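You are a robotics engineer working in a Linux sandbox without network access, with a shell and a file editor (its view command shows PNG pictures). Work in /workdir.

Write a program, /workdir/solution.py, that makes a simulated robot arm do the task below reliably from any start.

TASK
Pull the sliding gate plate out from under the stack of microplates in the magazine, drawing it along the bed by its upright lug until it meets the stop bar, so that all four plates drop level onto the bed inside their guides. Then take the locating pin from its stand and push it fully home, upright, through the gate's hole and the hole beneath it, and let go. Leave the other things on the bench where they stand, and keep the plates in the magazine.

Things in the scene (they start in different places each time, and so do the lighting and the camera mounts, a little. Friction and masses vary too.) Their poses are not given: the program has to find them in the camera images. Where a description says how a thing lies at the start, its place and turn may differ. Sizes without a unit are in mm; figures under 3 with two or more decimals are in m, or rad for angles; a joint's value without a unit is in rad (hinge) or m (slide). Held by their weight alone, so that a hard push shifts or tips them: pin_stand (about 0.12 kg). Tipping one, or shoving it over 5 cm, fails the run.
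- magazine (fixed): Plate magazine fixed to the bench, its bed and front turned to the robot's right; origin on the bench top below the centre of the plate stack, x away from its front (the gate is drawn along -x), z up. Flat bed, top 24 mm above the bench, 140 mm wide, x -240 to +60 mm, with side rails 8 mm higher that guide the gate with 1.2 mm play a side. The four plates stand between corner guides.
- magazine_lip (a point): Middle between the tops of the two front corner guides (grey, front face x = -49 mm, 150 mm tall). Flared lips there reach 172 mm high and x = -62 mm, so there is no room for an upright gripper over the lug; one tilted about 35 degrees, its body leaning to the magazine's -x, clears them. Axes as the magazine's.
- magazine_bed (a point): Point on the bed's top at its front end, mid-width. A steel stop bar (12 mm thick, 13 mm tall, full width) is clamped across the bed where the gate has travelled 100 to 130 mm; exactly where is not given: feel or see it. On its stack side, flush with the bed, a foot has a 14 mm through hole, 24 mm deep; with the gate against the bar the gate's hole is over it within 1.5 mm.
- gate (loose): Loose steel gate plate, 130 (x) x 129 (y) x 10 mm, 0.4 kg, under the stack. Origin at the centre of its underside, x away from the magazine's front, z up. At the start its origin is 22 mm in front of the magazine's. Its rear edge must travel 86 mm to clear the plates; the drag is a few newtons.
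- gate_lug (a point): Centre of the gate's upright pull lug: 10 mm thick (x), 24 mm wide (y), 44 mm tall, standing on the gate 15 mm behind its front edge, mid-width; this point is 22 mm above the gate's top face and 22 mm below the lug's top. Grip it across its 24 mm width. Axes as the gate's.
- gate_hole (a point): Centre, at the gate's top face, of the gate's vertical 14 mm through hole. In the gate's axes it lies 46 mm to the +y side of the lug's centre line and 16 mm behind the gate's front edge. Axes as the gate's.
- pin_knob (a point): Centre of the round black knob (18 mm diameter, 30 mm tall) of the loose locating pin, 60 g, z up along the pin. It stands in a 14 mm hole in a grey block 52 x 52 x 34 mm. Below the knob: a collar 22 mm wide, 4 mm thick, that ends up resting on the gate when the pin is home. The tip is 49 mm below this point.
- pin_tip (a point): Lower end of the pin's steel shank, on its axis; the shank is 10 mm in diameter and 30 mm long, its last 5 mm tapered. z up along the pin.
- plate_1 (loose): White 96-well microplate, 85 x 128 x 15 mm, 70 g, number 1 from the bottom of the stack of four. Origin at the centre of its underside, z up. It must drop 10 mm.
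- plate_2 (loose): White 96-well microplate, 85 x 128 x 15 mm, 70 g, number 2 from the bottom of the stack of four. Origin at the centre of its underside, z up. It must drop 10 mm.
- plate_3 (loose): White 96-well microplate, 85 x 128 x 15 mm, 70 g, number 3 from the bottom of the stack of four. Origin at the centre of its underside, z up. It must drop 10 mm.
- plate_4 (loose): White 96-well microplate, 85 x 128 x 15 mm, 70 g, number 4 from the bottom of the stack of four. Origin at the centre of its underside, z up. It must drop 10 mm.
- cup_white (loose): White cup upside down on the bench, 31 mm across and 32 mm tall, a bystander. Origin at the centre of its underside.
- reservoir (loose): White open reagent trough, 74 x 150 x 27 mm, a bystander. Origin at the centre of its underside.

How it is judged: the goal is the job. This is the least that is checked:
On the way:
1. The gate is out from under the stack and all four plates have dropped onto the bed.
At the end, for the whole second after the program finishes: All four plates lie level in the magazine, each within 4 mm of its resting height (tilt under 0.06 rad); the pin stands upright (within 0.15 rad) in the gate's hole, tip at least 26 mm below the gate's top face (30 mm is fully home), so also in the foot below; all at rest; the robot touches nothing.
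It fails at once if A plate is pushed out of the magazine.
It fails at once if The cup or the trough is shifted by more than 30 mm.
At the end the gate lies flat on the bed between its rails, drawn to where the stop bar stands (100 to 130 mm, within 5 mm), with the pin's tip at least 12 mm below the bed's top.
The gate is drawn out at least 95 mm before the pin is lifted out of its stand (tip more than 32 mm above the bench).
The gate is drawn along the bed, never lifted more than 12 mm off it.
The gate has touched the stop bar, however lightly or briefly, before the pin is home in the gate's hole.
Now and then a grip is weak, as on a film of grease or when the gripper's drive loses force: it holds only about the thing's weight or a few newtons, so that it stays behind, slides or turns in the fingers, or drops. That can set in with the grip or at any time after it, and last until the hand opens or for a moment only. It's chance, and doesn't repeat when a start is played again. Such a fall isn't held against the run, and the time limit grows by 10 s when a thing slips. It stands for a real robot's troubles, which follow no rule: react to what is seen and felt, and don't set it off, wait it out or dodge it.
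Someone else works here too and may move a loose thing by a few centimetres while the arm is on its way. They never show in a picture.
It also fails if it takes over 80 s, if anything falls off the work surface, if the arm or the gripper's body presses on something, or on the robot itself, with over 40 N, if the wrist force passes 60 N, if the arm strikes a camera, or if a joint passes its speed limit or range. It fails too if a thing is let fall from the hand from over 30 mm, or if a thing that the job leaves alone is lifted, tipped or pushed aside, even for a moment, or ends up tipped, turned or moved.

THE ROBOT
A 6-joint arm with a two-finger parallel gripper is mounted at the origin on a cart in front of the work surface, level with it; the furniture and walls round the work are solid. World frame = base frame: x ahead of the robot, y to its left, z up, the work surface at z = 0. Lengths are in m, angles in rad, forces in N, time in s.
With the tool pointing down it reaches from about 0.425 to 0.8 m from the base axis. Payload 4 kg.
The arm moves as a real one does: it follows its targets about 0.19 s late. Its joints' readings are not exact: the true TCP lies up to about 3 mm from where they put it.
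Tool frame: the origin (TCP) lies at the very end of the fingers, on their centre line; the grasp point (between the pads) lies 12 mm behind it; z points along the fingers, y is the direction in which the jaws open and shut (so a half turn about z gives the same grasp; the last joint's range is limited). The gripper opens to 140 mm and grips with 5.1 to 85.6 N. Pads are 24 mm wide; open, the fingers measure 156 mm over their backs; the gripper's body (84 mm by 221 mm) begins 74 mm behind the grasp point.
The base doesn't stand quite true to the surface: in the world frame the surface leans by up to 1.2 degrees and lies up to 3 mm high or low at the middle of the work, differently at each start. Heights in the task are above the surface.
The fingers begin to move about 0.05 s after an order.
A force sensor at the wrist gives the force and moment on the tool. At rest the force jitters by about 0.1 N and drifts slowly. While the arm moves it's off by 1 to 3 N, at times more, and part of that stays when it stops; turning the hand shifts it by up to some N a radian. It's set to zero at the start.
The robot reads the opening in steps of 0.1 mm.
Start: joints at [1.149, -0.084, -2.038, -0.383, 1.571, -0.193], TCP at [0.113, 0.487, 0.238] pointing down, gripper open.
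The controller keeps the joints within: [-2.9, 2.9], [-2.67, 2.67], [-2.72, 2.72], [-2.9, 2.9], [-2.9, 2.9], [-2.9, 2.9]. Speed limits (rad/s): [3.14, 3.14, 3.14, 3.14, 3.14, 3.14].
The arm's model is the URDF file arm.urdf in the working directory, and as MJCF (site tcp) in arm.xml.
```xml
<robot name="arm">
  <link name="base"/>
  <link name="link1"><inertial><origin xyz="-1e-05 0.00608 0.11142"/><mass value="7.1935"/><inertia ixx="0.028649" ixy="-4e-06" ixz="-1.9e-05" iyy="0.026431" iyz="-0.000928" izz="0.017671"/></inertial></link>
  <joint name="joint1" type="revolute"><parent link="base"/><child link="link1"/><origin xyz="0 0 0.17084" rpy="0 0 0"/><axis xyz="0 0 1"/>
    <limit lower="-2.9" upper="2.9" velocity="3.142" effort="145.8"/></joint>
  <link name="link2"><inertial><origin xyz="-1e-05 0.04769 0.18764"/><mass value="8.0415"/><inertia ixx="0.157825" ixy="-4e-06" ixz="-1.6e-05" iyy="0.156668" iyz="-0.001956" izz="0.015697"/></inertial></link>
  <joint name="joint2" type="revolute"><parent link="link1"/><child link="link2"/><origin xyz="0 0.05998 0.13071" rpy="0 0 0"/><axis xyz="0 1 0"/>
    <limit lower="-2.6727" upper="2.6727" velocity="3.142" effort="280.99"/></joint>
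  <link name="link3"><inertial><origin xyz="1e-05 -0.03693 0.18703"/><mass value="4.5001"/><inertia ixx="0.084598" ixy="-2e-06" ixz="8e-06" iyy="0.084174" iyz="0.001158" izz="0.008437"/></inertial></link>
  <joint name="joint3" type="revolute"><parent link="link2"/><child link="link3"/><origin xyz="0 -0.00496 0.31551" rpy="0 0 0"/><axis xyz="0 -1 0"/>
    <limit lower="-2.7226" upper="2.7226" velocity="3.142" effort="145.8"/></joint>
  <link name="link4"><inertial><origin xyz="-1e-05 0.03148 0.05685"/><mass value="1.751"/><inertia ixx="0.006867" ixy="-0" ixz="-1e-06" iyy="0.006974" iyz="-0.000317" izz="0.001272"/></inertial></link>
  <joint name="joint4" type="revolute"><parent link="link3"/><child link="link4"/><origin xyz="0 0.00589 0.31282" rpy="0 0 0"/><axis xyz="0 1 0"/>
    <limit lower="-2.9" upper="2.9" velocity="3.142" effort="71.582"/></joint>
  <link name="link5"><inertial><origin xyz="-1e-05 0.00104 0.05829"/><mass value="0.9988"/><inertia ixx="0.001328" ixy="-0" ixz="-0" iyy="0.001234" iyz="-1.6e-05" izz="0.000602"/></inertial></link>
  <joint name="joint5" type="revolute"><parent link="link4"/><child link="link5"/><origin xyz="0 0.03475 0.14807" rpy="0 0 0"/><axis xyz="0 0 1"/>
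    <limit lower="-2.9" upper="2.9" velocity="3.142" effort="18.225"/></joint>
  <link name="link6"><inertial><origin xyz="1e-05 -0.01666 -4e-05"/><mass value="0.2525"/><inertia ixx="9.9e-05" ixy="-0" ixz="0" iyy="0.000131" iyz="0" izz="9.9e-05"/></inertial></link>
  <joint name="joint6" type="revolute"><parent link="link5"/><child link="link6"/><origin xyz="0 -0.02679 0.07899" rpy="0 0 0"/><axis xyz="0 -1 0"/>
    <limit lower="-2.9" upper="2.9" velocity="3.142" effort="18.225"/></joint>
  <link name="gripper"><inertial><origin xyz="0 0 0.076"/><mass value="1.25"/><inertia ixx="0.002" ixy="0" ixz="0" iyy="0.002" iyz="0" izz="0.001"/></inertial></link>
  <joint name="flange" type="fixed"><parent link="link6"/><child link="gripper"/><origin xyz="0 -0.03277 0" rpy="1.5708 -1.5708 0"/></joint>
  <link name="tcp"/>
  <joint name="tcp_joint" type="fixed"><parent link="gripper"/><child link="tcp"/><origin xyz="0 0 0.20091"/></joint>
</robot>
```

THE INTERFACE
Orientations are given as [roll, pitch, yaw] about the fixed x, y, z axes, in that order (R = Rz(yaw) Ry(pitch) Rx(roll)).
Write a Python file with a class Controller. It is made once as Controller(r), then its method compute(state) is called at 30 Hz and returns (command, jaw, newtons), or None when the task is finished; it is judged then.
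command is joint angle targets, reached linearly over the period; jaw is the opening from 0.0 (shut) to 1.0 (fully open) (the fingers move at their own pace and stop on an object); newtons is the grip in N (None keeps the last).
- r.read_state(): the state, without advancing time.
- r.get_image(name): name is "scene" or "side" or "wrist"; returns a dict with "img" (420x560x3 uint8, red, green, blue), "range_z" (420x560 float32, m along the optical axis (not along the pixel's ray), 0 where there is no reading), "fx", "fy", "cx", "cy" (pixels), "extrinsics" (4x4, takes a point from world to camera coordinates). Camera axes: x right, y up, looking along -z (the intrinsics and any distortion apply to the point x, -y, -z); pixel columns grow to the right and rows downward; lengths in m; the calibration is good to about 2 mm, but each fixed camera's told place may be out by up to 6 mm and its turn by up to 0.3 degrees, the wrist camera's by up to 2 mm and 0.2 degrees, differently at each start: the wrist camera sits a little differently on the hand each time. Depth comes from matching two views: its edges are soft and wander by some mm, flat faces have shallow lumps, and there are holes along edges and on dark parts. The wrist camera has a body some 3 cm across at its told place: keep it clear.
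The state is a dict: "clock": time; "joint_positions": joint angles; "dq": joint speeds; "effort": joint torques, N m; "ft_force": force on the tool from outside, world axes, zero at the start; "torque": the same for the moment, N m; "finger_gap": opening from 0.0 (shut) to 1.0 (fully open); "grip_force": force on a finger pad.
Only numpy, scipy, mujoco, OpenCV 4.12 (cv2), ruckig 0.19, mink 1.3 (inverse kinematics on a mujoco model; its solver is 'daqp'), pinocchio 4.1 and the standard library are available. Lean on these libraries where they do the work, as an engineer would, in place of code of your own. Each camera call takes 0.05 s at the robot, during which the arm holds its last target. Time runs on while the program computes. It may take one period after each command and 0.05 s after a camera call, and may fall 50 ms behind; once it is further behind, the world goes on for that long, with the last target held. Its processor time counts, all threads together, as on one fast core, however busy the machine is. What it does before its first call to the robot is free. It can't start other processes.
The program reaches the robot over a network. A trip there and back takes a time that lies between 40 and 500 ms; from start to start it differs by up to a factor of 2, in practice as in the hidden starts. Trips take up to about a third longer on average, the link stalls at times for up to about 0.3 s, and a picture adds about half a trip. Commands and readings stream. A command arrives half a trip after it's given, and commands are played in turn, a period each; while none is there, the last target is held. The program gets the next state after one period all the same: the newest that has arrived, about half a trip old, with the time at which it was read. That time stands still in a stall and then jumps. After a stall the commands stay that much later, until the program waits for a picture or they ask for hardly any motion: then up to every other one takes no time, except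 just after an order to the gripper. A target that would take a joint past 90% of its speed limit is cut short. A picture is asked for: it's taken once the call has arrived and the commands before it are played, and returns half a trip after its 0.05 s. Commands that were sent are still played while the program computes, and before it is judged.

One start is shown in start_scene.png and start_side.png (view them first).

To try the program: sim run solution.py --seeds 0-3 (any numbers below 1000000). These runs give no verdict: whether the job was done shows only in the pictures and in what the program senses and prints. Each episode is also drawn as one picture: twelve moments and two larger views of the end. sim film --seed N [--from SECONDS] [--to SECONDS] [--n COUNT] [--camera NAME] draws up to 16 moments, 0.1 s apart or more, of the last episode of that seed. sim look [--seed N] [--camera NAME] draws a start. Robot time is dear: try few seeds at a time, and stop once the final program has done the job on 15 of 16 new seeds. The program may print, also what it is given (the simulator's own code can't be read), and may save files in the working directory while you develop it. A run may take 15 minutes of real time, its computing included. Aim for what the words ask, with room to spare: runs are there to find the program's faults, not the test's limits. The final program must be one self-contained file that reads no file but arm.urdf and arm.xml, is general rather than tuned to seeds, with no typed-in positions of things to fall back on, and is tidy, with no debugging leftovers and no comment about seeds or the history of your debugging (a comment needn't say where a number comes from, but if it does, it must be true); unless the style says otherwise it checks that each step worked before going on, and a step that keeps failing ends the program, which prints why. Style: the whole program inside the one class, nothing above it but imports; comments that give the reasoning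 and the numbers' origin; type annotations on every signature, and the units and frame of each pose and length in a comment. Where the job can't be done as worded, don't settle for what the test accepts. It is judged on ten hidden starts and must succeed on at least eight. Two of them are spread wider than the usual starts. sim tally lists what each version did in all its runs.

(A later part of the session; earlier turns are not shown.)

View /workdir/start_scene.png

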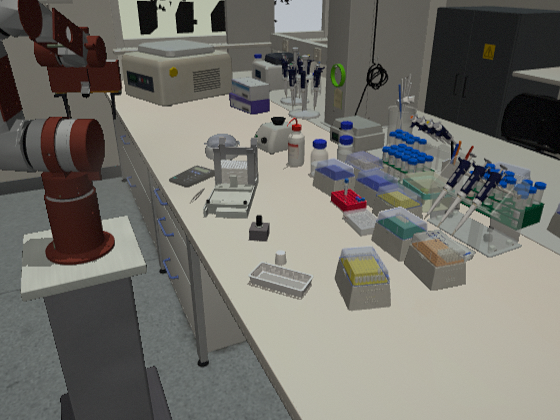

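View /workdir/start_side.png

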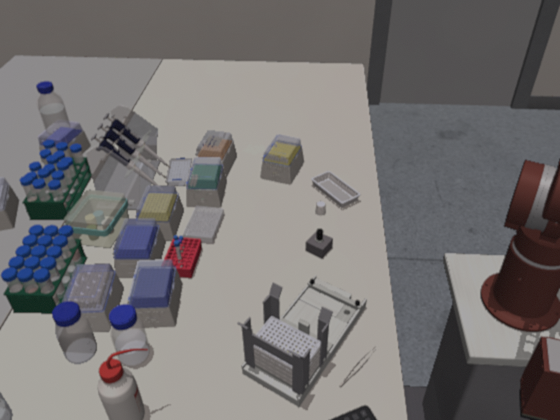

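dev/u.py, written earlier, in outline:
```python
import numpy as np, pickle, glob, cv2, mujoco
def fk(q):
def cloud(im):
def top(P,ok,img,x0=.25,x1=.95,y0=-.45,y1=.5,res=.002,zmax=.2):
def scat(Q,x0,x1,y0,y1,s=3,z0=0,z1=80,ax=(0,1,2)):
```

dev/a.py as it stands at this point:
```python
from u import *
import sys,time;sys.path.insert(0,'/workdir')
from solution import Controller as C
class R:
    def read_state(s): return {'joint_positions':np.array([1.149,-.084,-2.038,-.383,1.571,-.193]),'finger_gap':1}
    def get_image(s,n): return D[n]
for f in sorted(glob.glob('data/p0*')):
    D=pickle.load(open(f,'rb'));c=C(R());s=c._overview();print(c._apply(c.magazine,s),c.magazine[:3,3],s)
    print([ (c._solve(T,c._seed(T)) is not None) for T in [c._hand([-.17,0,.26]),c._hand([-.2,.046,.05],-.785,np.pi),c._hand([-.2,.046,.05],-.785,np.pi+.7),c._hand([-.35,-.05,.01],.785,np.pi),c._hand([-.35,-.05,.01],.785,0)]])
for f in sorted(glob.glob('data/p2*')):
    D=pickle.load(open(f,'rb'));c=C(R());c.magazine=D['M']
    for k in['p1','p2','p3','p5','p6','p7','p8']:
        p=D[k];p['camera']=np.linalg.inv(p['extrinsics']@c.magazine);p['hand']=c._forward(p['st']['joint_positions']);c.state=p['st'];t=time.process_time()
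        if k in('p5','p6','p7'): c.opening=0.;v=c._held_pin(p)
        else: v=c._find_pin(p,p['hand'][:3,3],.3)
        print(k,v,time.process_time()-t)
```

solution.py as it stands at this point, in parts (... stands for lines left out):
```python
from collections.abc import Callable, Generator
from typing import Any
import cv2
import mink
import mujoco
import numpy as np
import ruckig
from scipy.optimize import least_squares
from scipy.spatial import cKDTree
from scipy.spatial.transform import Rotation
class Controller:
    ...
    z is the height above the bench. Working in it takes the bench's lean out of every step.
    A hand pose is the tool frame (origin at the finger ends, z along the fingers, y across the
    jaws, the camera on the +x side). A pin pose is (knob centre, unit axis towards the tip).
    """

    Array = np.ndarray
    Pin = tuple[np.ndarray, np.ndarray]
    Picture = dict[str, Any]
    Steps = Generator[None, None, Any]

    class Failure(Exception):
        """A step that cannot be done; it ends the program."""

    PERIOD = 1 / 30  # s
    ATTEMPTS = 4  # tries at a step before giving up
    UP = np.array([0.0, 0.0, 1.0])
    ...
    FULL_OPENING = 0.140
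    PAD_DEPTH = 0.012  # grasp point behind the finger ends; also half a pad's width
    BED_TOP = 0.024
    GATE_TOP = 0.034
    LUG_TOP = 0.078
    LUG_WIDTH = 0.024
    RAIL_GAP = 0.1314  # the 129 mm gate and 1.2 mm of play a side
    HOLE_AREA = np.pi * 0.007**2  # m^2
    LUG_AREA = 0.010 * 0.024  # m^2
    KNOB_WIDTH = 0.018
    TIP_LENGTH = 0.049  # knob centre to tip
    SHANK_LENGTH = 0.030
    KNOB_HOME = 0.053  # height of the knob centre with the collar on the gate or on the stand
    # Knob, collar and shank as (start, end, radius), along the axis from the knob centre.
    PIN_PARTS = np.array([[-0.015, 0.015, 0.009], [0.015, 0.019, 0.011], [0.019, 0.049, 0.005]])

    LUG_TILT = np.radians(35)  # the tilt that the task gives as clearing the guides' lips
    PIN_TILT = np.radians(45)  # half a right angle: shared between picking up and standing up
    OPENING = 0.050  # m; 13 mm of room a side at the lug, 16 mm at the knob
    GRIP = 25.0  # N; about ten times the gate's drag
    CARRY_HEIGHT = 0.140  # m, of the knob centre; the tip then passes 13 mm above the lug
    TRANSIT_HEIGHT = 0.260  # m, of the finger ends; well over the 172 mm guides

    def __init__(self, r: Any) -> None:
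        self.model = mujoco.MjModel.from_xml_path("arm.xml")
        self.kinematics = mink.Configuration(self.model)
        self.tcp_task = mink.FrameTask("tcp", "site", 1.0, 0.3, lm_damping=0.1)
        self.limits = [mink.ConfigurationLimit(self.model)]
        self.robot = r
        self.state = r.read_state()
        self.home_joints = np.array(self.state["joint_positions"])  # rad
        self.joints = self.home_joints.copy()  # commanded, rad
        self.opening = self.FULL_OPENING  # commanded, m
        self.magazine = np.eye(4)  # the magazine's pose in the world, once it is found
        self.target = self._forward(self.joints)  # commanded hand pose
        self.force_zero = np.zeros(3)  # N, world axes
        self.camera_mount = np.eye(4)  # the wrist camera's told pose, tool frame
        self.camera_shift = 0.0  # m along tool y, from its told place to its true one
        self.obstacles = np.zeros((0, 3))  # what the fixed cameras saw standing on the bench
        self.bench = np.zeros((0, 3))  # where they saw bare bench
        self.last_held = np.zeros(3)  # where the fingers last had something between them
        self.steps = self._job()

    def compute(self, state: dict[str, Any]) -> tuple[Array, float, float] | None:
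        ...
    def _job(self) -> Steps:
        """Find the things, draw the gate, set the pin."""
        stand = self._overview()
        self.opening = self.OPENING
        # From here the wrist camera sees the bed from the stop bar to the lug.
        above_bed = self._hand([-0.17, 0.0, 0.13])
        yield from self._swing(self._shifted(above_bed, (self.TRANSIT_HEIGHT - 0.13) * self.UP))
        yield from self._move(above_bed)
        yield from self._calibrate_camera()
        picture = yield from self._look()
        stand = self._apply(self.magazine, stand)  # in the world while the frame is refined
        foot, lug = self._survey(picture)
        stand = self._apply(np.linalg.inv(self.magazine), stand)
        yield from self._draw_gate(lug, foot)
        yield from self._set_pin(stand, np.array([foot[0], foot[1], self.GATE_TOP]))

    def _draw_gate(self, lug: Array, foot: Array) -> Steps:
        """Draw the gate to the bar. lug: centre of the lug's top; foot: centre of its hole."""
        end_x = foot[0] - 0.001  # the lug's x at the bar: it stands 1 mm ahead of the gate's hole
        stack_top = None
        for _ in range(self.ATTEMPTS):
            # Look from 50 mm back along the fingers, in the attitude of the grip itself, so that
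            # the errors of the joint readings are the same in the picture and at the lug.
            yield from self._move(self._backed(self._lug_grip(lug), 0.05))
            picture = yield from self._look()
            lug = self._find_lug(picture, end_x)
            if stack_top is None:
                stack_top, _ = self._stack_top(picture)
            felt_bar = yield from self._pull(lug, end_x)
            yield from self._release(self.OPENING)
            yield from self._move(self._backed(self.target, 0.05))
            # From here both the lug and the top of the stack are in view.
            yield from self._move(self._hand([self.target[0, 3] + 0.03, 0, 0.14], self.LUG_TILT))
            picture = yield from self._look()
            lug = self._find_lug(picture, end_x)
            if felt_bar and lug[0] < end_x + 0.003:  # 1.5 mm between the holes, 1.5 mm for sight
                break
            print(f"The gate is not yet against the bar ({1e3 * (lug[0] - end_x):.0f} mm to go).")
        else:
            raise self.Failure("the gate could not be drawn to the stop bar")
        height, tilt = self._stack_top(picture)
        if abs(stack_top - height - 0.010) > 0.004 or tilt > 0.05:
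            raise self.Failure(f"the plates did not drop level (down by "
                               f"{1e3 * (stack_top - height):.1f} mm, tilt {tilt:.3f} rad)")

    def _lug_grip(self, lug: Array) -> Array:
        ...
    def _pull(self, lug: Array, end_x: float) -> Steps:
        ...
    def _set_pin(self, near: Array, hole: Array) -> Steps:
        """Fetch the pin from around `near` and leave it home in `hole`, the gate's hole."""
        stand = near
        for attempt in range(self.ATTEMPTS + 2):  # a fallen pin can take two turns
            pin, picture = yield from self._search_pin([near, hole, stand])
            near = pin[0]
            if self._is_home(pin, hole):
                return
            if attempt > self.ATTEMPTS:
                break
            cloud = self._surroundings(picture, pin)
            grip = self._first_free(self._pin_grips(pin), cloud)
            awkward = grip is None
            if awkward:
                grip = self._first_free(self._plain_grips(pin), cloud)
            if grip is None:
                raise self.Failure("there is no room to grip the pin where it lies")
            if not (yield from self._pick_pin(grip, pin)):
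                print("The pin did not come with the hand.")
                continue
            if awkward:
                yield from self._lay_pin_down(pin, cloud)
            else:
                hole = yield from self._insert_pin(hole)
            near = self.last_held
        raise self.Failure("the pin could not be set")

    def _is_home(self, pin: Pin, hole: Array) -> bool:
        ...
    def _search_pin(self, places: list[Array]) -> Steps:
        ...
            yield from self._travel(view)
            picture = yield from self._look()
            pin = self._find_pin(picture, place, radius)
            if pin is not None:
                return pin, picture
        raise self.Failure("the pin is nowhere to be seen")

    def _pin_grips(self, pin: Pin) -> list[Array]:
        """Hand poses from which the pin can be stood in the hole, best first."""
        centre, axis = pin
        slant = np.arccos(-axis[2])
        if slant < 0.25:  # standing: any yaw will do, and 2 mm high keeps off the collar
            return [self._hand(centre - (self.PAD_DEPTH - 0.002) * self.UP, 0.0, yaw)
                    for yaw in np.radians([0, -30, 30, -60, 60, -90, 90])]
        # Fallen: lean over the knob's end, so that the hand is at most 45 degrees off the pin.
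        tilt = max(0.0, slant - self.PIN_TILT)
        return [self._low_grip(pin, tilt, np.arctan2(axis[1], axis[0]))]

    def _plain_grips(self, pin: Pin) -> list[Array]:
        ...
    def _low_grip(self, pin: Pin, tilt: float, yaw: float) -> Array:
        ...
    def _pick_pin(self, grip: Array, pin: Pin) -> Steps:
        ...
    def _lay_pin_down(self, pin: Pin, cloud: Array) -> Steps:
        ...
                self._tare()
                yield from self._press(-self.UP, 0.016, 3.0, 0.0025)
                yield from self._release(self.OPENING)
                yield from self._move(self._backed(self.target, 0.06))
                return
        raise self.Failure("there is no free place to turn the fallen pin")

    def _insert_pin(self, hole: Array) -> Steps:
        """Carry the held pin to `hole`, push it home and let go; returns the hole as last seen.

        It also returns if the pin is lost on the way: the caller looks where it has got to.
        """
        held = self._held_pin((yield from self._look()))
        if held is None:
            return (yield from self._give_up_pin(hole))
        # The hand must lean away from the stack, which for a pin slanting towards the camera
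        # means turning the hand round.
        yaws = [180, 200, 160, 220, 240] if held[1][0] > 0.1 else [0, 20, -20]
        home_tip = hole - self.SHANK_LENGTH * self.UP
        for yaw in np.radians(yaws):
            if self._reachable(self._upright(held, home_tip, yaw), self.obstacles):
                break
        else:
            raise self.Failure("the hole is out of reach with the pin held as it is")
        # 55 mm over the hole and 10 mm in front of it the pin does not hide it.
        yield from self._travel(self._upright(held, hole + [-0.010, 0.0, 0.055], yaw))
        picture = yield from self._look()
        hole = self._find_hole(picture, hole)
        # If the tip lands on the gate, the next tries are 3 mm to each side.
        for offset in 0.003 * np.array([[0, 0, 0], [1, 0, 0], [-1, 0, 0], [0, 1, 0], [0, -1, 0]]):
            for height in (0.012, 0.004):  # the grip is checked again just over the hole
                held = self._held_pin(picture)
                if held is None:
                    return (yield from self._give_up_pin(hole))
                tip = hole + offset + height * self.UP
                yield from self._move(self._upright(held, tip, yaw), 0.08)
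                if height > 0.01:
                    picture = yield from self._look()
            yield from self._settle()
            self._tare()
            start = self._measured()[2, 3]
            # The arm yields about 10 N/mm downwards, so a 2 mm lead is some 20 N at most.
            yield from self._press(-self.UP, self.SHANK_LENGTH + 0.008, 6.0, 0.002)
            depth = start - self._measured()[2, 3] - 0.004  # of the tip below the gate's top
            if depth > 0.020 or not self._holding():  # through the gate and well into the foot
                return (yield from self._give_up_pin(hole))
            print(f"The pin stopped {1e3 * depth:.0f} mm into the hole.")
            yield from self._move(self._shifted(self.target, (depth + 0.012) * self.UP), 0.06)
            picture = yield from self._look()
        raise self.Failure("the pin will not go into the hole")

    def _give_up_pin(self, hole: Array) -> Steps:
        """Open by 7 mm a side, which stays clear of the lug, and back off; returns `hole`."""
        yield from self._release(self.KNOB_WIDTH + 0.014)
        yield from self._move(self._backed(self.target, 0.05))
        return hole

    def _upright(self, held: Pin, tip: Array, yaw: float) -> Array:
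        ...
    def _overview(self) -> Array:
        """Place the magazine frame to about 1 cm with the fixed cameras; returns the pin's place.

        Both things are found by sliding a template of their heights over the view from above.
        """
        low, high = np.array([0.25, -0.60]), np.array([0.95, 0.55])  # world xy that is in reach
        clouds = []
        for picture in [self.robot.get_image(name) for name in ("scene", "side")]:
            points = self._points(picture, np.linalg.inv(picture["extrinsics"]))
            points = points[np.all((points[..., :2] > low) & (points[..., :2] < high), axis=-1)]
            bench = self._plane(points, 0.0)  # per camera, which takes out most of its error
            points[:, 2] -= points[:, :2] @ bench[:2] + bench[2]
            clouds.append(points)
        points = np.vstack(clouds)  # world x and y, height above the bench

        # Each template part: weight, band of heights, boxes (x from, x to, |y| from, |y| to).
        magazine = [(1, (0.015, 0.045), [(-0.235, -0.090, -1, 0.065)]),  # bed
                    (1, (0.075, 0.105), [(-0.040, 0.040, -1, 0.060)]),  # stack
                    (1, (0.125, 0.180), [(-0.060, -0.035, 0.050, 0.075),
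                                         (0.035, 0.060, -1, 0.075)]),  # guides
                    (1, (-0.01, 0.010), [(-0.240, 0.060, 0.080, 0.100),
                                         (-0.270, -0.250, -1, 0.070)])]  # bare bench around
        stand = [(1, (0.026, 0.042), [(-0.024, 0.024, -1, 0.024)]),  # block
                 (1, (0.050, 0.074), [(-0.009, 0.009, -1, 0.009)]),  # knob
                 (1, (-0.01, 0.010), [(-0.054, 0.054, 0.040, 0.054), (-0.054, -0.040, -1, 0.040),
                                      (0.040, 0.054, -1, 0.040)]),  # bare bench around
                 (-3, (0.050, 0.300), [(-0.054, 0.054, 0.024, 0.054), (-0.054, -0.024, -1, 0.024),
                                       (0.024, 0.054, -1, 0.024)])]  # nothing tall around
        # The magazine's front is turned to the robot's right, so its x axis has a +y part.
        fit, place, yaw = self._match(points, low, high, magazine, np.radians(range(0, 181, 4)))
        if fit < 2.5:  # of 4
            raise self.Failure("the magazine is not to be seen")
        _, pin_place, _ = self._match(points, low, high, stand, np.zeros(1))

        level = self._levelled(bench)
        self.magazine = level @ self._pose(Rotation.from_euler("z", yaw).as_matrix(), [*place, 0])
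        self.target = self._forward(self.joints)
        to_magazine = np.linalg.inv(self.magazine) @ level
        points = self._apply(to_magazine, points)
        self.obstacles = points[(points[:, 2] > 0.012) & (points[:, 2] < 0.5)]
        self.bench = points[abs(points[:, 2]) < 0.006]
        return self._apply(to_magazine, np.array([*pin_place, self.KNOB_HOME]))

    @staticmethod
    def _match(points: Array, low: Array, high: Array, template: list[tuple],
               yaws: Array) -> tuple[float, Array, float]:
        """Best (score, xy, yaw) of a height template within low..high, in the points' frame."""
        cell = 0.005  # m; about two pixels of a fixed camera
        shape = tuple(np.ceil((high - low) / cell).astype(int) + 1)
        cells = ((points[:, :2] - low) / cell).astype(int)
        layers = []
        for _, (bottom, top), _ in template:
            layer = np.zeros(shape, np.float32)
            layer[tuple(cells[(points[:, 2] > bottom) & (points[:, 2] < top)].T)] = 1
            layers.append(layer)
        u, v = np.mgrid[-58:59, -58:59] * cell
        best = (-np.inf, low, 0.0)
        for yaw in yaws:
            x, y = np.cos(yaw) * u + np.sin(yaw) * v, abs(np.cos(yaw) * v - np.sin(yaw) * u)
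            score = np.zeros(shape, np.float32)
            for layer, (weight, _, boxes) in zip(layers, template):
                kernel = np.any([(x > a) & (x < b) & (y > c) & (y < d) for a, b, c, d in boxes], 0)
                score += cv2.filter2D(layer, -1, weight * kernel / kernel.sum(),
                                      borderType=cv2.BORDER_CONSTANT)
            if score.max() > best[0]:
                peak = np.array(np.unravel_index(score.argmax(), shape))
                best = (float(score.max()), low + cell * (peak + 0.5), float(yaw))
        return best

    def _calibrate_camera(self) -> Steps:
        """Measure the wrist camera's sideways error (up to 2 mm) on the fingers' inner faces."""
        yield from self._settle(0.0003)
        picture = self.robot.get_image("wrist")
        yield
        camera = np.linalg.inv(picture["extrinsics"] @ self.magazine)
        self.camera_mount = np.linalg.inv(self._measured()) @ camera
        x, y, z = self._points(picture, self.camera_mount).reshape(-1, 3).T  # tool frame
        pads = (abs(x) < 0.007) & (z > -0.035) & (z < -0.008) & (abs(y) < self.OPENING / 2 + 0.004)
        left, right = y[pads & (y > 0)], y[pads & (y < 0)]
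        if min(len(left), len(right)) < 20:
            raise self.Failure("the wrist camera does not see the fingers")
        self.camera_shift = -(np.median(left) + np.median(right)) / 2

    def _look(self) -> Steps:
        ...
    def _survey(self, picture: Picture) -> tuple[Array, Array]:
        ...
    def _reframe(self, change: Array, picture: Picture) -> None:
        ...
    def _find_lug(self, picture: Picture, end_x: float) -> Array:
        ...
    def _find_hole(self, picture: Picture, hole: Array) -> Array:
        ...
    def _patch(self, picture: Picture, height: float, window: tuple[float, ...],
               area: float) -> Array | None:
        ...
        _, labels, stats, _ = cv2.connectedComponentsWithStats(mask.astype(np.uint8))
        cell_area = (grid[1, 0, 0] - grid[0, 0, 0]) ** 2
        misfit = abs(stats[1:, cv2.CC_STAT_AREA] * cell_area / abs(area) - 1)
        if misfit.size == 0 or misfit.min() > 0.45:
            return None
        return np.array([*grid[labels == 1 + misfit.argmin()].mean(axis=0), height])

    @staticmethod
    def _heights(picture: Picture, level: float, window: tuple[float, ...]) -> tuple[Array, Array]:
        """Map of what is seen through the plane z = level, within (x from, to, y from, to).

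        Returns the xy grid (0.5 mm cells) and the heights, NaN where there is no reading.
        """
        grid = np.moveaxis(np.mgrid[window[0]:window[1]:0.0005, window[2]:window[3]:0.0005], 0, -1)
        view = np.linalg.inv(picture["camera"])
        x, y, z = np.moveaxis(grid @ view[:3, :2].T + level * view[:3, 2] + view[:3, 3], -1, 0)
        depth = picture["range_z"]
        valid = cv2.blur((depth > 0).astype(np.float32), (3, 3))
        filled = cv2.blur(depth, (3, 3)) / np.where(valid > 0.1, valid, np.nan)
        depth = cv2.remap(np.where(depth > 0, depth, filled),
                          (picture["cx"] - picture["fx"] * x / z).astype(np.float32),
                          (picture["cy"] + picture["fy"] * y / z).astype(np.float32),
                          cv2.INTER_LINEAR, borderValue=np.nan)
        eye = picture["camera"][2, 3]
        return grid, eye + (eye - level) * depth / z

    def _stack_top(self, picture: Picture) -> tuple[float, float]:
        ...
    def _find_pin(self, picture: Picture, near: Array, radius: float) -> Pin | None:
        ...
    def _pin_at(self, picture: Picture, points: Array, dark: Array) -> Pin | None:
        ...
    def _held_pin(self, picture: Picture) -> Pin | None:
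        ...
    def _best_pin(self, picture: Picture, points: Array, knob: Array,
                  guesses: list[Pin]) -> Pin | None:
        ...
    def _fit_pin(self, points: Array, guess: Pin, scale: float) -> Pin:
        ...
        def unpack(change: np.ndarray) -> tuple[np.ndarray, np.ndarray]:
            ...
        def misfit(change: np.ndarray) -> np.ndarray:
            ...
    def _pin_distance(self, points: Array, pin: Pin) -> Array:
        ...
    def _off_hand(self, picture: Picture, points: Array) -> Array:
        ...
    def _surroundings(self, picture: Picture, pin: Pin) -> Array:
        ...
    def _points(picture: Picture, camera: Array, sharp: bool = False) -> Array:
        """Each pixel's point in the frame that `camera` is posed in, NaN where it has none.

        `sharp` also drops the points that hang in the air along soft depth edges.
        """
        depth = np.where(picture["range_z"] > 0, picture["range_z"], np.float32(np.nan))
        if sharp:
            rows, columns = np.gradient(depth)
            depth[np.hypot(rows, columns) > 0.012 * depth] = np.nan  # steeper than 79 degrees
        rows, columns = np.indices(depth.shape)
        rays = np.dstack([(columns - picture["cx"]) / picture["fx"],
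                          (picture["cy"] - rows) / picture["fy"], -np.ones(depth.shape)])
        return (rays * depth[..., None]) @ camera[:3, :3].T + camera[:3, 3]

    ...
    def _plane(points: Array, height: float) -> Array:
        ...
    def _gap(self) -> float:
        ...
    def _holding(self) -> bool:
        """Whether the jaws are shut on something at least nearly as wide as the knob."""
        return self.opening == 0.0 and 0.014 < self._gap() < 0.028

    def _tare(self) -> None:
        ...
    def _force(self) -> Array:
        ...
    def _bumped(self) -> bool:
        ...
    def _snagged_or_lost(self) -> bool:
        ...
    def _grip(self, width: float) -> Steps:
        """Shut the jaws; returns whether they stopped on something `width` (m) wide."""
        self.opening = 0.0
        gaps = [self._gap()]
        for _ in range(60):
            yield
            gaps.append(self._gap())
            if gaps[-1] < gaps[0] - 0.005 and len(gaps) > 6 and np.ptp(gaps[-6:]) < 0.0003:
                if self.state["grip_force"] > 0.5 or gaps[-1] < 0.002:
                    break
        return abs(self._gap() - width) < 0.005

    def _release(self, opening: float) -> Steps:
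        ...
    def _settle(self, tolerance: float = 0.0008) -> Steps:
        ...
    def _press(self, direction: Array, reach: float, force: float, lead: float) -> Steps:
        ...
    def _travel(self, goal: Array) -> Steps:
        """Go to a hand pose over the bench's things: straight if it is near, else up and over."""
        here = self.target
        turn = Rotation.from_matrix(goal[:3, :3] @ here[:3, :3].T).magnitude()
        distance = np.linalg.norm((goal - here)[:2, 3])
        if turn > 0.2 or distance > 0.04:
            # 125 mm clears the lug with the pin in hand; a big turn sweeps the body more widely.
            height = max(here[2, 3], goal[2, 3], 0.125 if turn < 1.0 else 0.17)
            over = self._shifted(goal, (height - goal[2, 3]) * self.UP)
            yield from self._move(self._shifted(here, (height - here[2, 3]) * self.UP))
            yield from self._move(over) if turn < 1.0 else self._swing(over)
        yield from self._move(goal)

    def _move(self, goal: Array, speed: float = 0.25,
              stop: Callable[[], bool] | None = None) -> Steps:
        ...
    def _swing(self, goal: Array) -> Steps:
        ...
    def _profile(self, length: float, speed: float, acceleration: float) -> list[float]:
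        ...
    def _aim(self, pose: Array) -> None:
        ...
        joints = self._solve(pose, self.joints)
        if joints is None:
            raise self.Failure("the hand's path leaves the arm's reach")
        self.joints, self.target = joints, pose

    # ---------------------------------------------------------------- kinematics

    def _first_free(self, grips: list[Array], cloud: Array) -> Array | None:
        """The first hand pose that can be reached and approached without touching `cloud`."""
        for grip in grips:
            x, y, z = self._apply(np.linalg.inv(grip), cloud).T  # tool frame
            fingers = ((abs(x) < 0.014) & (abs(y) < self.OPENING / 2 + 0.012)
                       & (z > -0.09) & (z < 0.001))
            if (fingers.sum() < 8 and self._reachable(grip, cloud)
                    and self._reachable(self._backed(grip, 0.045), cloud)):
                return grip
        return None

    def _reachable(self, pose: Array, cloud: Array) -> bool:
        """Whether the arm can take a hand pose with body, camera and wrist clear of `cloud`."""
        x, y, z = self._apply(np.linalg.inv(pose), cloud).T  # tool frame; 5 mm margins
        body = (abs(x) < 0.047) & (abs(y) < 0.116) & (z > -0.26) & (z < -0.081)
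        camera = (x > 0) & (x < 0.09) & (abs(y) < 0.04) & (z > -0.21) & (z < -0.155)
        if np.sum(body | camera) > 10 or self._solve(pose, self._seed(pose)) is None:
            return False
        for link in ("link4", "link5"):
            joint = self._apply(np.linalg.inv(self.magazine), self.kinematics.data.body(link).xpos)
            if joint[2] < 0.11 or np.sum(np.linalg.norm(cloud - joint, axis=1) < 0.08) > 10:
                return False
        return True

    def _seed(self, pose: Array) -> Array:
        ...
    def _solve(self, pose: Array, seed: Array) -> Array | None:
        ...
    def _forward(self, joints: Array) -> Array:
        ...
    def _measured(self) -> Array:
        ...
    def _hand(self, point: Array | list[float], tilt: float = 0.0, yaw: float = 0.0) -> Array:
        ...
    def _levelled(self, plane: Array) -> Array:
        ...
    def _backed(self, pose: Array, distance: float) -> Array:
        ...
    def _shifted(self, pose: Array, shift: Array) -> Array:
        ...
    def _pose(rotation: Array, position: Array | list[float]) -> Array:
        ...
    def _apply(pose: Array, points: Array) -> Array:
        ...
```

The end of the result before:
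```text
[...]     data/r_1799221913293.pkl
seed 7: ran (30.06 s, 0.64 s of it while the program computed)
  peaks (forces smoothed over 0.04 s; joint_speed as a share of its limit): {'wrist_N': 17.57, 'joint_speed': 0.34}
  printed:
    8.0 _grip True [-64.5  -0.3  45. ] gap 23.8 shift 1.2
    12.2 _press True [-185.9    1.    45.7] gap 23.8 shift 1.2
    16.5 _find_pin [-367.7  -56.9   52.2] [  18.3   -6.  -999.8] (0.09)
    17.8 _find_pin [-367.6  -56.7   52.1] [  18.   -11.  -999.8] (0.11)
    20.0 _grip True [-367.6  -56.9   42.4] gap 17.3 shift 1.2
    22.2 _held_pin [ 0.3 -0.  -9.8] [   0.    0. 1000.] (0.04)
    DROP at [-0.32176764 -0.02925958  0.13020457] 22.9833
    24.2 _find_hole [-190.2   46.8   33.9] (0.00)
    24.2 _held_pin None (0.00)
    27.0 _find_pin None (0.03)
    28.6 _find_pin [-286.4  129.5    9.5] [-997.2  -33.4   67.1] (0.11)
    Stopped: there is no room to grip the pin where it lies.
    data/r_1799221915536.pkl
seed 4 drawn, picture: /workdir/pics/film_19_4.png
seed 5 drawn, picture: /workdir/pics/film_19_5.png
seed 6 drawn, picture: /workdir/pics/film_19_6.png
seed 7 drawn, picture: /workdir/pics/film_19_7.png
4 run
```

```bash
cd /workdir; cat > dev/show.py <<'E'
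from u import *
import sys
t=[]
for a in sys.argv[1:]:
    f,i=a.split(':');D=pickle.load(open(glob.glob('data/r_*%s.pkl'%f)[0],'rb'));im=D['pics'][int(i)];P,ok=cloud(im);Mi=np.linalg.inv(D['mag']);P=P@Mi[:3,:3].T+Mi[:3,3]
    h=cv2.applyColorMap(np.clip((P[...,2]+.01)/.09*255,0,255).astype(np.uint8),cv2.COLORMAP_TURBO);h[~ok]=0
    t+=[im['img'][...,::-1],h];print(D['mag'][:3,3],np.degrees(np.arctan2(D['mag'][1,0],D['mag'][0,0])))
cv2.imwrite('pics/a.png',grid(t,4))
E
python3 dev/show.py 881765:0 913855:-1 913293:-1 915536:-1
```

View /workdir/pics/a.png

```text
[0.651  0.1532 0.0043] 62.61174303323172
[ 0.5891  0.1548 -0.0007] 57.06445806744929
[0.5691 0.1642 0.0054] 65.51255369084527
[0.6126 0.1624 0.0079] 60.741724525581226
```

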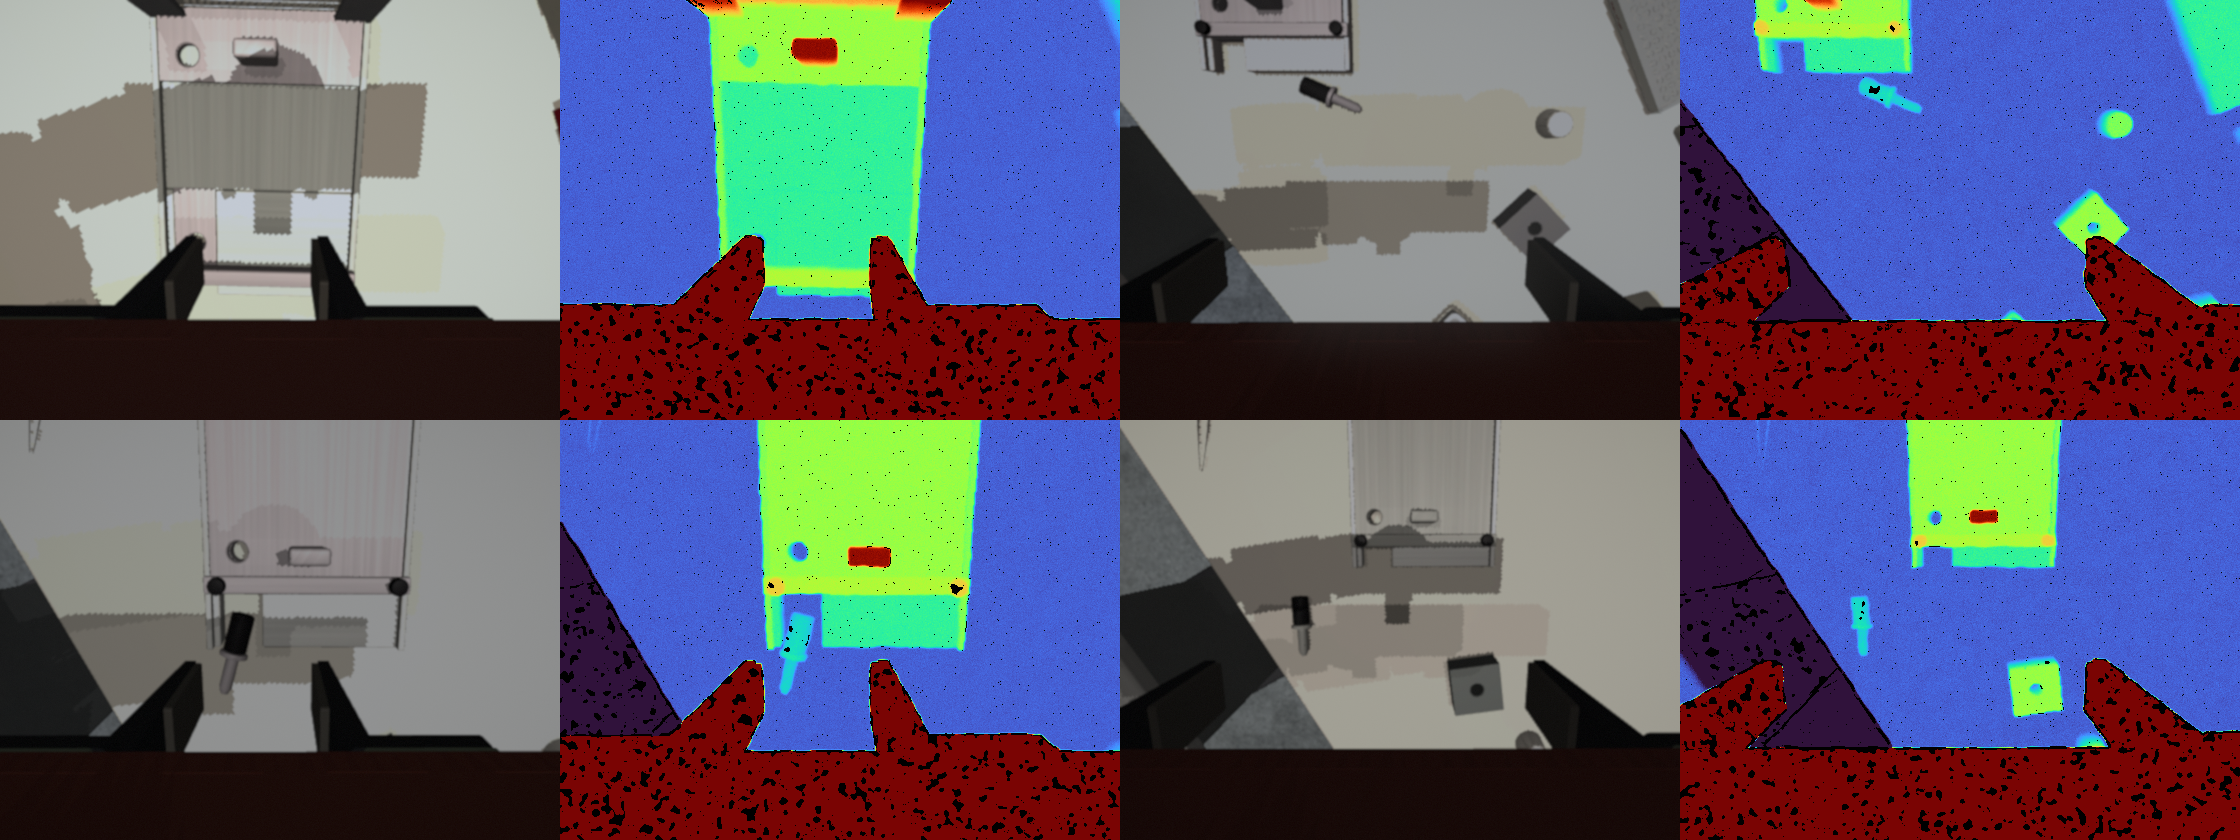

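```bash
cd /workdir; python3 - <<'E'
s=open('solution.py').read()
def rep(a,b):
    global s
    assert s.count(a)==1,(s.count(a),a); s=s.replace(a,b)
def span(a,b,new):
    global s
    i=s.index(a);j=s.index(b,i);s=s[:i]+new+s[j:]
rep('''        stand = self._overview()
        self.opening = self.OPENING
        # From here the wrist camera sees the bed from the stop bar to the lug.
        above_bed = self._hand([-0.17, 0.0, 0.13])
        yield from self._swing(self._shifted(above_bed, (self.TRANSIT_HEIGHT - 0.13) * self.UP))
        yield from self._move(above_bed)
        yield from self._calibrate_camera()
''','''        self._calibrate_camera()
        stand = self._overview()
        # From here the wrist camera sees the bed from the stop bar to the lug, between the jaws.
        yield from self._swing(self._hand([-0.17, 0.0, self.TRANSIT_HEIGHT]))
        yield from self._move(self._hand([-0.17, 0.0, 0.135]))
''')
span('    def _calibrate_camera','        left, right = y[pads','''    def _calibrate_camera(self) -> None:
        """Measure the wrist camera's sideways error (up to 2 mm) on the open jaws' inner faces."""
        picture = self.robot.get_image("wrist")
        camera = np.linalg.inv(picture["extrinsics"] @ self.magazine)
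        self.camera_mount = np.linalg.inv(self._measured()) @ camera
        x, y, z = self._points(picture, self.camera_mount).reshape(-1, 3).T  # tool frame
        pads = (abs(x) < 0.007) & (z > -0.035) & (z < -0.008) & (abs(y) < self._gap() / 2 + 0.004)
''')
rep('''        stack_top = None
''','''        stack_top = None
        self.opening = self.OPENING
''')
rep("    KNOB_WIDTH = 0.018\n","    KNOB_WIDTH = 0.018\n    SHANK_WIDTH = 0.010\n")
rep("    Picture = dict","    Grip = tuple[np.ndarray, float, float]  # hand pose, width gripped, opening on the way in\n    Picture = dict")
rep("        self.magazine = np.eye(4)","        self.width = 0.0  # of what the jaws were last shut on, m\n        self.magazine = np.eye(4)")
rep('''        """Whether the jaws are shut on something at least nearly as wide as the knob."""
        return self.opening == 0.0 and 0.014 < self._gap() < 0.028''','''        """Whether the jaws are shut on something of the expected width, to 5 mm."""
        return self.opening == 0.0 and abs(self._gap() - self.width) < 0.005''')
rep("        self.opening = 0.0\n        gaps","        self.opening, self.width = 0.0, width\n        gaps")
rep("        return abs(self._gap() - width) < 0.005","        return self._holding()")
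rep("self._lay_pin_down(pin, cloud)","self._lay_pin_down(grip, pin, cloud)")
span('    def _pin_grips','    def _insert_pin','''    def _pin_grips(self, pin: Pin) -> list[Grip]:
        """Grips on the knob from which the pin can be stood in the hole, best first."""
        centre, axis = pin
        slant = np.arccos(-axis[2])
        if slant < 0.25:  # standing: any yaw will do, and 2 mm high keeps off the collar
            point = centre - (self.PAD_DEPTH - 0.002) * self.UP
            return [(self._hand(point, 0.0, yaw), self.KNOB_WIDTH, opening)
                    for opening in (self.OPENING, self.KNOB_WIDTH + self.SLACK)
                    for yaw in np.radians([0, -30, 30, -60, 60, -90, 90])]
        # Fallen: lean over the knob's end, so that the hand is at most 45 degrees off the pin.
        return [self._low_grip(pin, max(0.0, slant - self.PIN_TILT))]

    def _plain_grips(self, pin: Pin) -> list[Grip]:
        """Any grips across a fallen pin, best first; they serve to move it, not to insert it."""
        return [self._low_grip(pin, tilt, on_shank, flipped)
                for tilt in np.radians([0, 20, -20, 40, -40])
                for on_shank in (False, True) for flipped in (False, True)]

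    def _low_grip(self, pin: Pin, tilt: float, on_shank: bool = False,
                  flipped: bool = False) -> Grip:
        """Grip across a fallen pin, the camera on the tip's side unless `flipped`.

        The pads reach 6 mm below the axis, 3 mm short of what the 9 mm radius knob lies on,
        and sit 3 mm off the middle of the knob or the shank so that they miss the collar.
        """
        centre, axis = pin
        along, width = (0.037, self.SHANK_WIDTH) if on_shank else (-0.003, self.KNOB_WIDTH)
        point = centre + along * axis
        point[2] = min(point[2], centre[2] + 0.002) - 0.006
        pose = self._hand(point, tilt, np.arctan2(axis[1], axis[0]) + np.pi * flipped)
        if abs(tilt) > 0.1:  # then it is a corner of the pads that reaches lowest
            pose = self._shifted(pose, np.sign(tilt) * self.PAD_DEPTH * pose[:3, 0])
        return pose, width, width + self.SLACK

    def _pick_pin(self, grip: Grip, pin: Pin) -> Steps:
        """Take the pin and lift it clear; returns whether the jaws shut on it."""
        pose, width, opening = grip
        self.opening = self.OPENING
        yield from self._travel(self._backed(pose, 0.045))
        # Somebody may have moved it meanwhile: follow it until it is where it was last seen.
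        for _ in range(self.ATTEMPTS):
            seen = self._find_pin((yield from self._look()), pin[0], 0.07)
            if seen is None or seen[1] @ pin[1] < np.cos(0.25):
                return False
            shift, pin = seen[0] - pin[0], seen
            pose = self._shifted(pose, shift)
            yield from self._move(self._backed(pose, 0.045))
            if np.linalg.norm(shift) < 0.006:
                break
        self.opening = opening
        self._tare()
        if (yield from self._move(pose, 0.04, self._bumped)):
            yield from self._settle()
            if (yield from self._grip(width)):
                # Straight up, so that the light stand is not dragged, to the carrying height.
                rise = max(0.03, self.CARRY_HEIGHT - pin[0][2])
                yield from self._move(self._shifted(self.target, rise * self.UP), 0.10)
                return True
        yield from self._release(opening)
        yield from self._move(self._backed(pose, 0.06))
        return False

    def _lay_pin_down(self, grip: Grip, pin: Pin, cloud: Array) -> Steps:
        """Lay the pin, picked up from pose `pin`, on free bench where a tilted hand can reach."""
        centre, axis = pin
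        # Spots in front of the magazine with 5 cm of bare bench all round; the nearest is best.
        spots = np.mgrid[-0.48:-0.28:0.03, -0.24:0.22:0.03, 0.010:0.011].reshape(3, -1).T
        free = cKDTree(cloud[cloud[:, 2] > 0.015, :2]).query(spots[:, :2])[0] > 0.05
        bench = cKDTree(self.bench[::4, :2])
        for offset in 0.05 * np.array([[1, 0], [-1, 0], [0, 1], [0, -1]]):
            free &= bench.query(spots[:, :2] + offset)[0] < 0.015
        spots = spots[free]
        for spot in spots[np.argsort(np.linalg.norm(spots - centre, axis=1))][:30]:
            for yaw in np.radians([180, 0, 135, -135]):
                turn = Rotation.from_euler("z", yaw - np.arctan2(axis[1], axis[0])).as_matrix()
                pose = self._pose(turn, spot - turn @ centre) @ grip[0]
                if (self._first_free([(pose, *grip[1:])], cloud) is None
                        or self._first_free(self._pin_grips((spot, turn @ axis)), cloud) is None):
                    continue
                yield from self._travel(self._shifted(pose, 0.008 * self.UP))
                yield from self._settle()
                self._tare()
                yield from self._press(-self.UP, 0.014, 3.0, 0.0025)
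                yield from self._release(grip[2])
                yield from self._move(self._backed(self.target, 0.06))
                return
        raise self.Failure("there is no free place to turn the fallen pin")

''')
rep("    GRIP = 25.0","    SLACK = 0.014  # m; the opening beyond the width gripped, where room is short\n    GRIP = 25.0")
rep('''        """Open by 7 mm a side, which stays clear of the lug, and back off; returns `hole`."""
        yield from self._release(self.KNOB_WIDTH + 0.014)''','''        """Open just enough to stay clear of the lug, and back off; returns `hole`."""
        yield from self._release(self.KNOB_WIDTH + self.SLACK)''')
span('    def _first_free','    def _reachable','''    def _first_free(self, grips: list[Grip], cloud: Array) -> Grip | None:
        """The first grip that can be reached and approached without touching `cloud`."""
        for grip in grips:
            pose, _, opening = grip
            x, y, z = self._apply(np.linalg.inv(pose), cloud).T  # tool frame
            fingers = (abs(x) < 0.014) & (abs(y) < opening / 2 + 0.012) & (z > -0.09) & (z < 0.001)
            if (fingers.sum() < 6 and self._reachable(pose, cloud)
                    and self._reachable(self._backed(pose, 0.045), cloud)):
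                return grip
        return None

''')
rep('''            yield from self._move(over) if turn < 1.0 else self._swing(over)
''','''            if turn < 1.0:  # more slowly with the pin, so that a slip does not throw it far
                yield from self._move(over, 0.15 if self._holding() else 0.25)
            else:
                yield from self._swing(over)
''')
span("        clouds = []\n","        # Each template part",'''        clouds, firm = [], []
        for picture in [self.robot.get_image(name) for name in ("scene", "side")]:
            camera = np.linalg.inv(picture["extrinsics"])
            points = self._points(picture, camera)
            inside = np.all((points[..., :2] > low) & (points[..., :2] < high), axis=-1)
            points = points[inside]
            bench = self._plane(points, 0.0)  # per camera, which takes out most of its error
            points[:, 2] -= points[:, :2] @ bench[:2] + bench[2]
            clouds.append(points)
            firm.append(points[~self._soft_edges(picture)[inside]])
        points = np.vstack(clouds)  # world x and y, height above the bench

''')
rep("self._apply(to_magazine, points)","self._apply(to_magazine, np.vstack(firm))")
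span('''    @staticmethod
    def _points''','        rows, columns = np.indices','''    @staticmethod
    def _soft_edges(picture: Picture) -> Array:
        """Mask of the pixels whose points hang in the air along a depth edge."""
        depth = np.where(picture["range_z"] > 0, picture["range_z"], np.float32(np.nan))
        return np.hypot(*np.gradient(depth)) > 5 * depth / picture["fx"]  # steeper than 79 degrees

    def _points(self, picture: Picture, camera: Array, sharp: bool = False) -> Array:
        """Each pixel's point in the frame that `camera` is posed in.

        It is NaN where there is no reading and, if `sharp`, along soft edges.
        """
        depth = np.where(picture["range_z"] > 0, picture["range_z"], np.float32(np.nan))
        if sharp:
            depth[self._soft_edges(picture)] = np.nan
''')
open('solution.py','w').write(s)
E
cat > dev/a.py <<'E'
from u import *
import sys,time;sys.path.insert(0,'/workdir')
from solution import Controller as C
class R:
    def read_state(s): return D['st'] if 'st' in D else {'joint_positions':np.array([1.149,-.084,-2.038,-.383,1.571,-.193]),'finger_gap':1}
    def get_image(s,n): return D[n]
t=[]
for f in sorted(glob.glob('data/p0*')):
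    D=pickle.load(open(f,'rb'));c=C(R());c._calibrate_camera();s=c._overview();print(c.camera_shift,c.magazine[:3,3],len(c.obstacles))
    t.append(scat(c.obstacles*1000,-600,100,-350,250,s=1,z1=180))
cv2.imwrite('pics/a.png',grid(t,3))
for f in['913855','913293','915536']:
    D=pickle.load(open(glob.glob('data/r_*%s.pkl'%f)[0],'rb'));c=C(R());c.magazine=D['mag'];c.obstacles=D['obs'];p=D['pics'][-1];c.state={'finger_gap':p['gap']/.14}
    pin=c._find_pin(p,p['hand'][:3,3],.3);cl=c._surroundings(p,pin);t0=time.process_time()
    print(pin,[int(c._first_free([g],cl) is not None) for g in c._pin_grips(pin)+c._plain_grips(pin)],time.process_time()-t0)
E
OMP_NUM_THREADS=1 OPENBLAS_NUM_THREADS=1 python3 dev/a.py
```

View /workdir/pics/a.png

```text
0.001935697231649408 [ 0.5424  0.2275 -0.0017] 40195
0.00024439715322679273 [ 0.6925  0.1374 -0.    ] 38890
-5.647982815899788e-05 [0.5625 0.0575 0.0021] 40369
0.0004198395029142085 [0.6074 0.1375 0.0036] 40449
0.0005571967056247976 [ 0.5924  0.1525 -0.0022] 40241
0.00013058587089279095 [0.6525 0.1525 0.005 ] 41299
(array([-0.253 , -0.0305,  0.0091]), array([-0.3888, -0.919 ,  0.0653])) [0, 0, 0, 1, 1, 0, 0, 1, 1, 0, 0, 1, 1, 0, 0, 0, 0, 0, 0, 0, 0] 0.060418213000000165
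(array([-0.2374,  0.0503,  0.0094]), array([-0.9593,  0.2751,  0.0642])) [0, 0, 0, 0, 0, 0, 0, 0, 0, 0, 0, 0, 0, 0, 0, 0, 0, 0, 0, 0, 0] 0.038958484999999765
(array([-0.2863,  0.1296,  0.0096]), array([-0.9969, -0.0409,  0.0671])) [0, 0, 0, 0, 0, 1, 0, 1, 0, 0, 1, 0, 1, 1, 0, 1, 0, 0, 1, 0, 1] 0.1091887619999996
```

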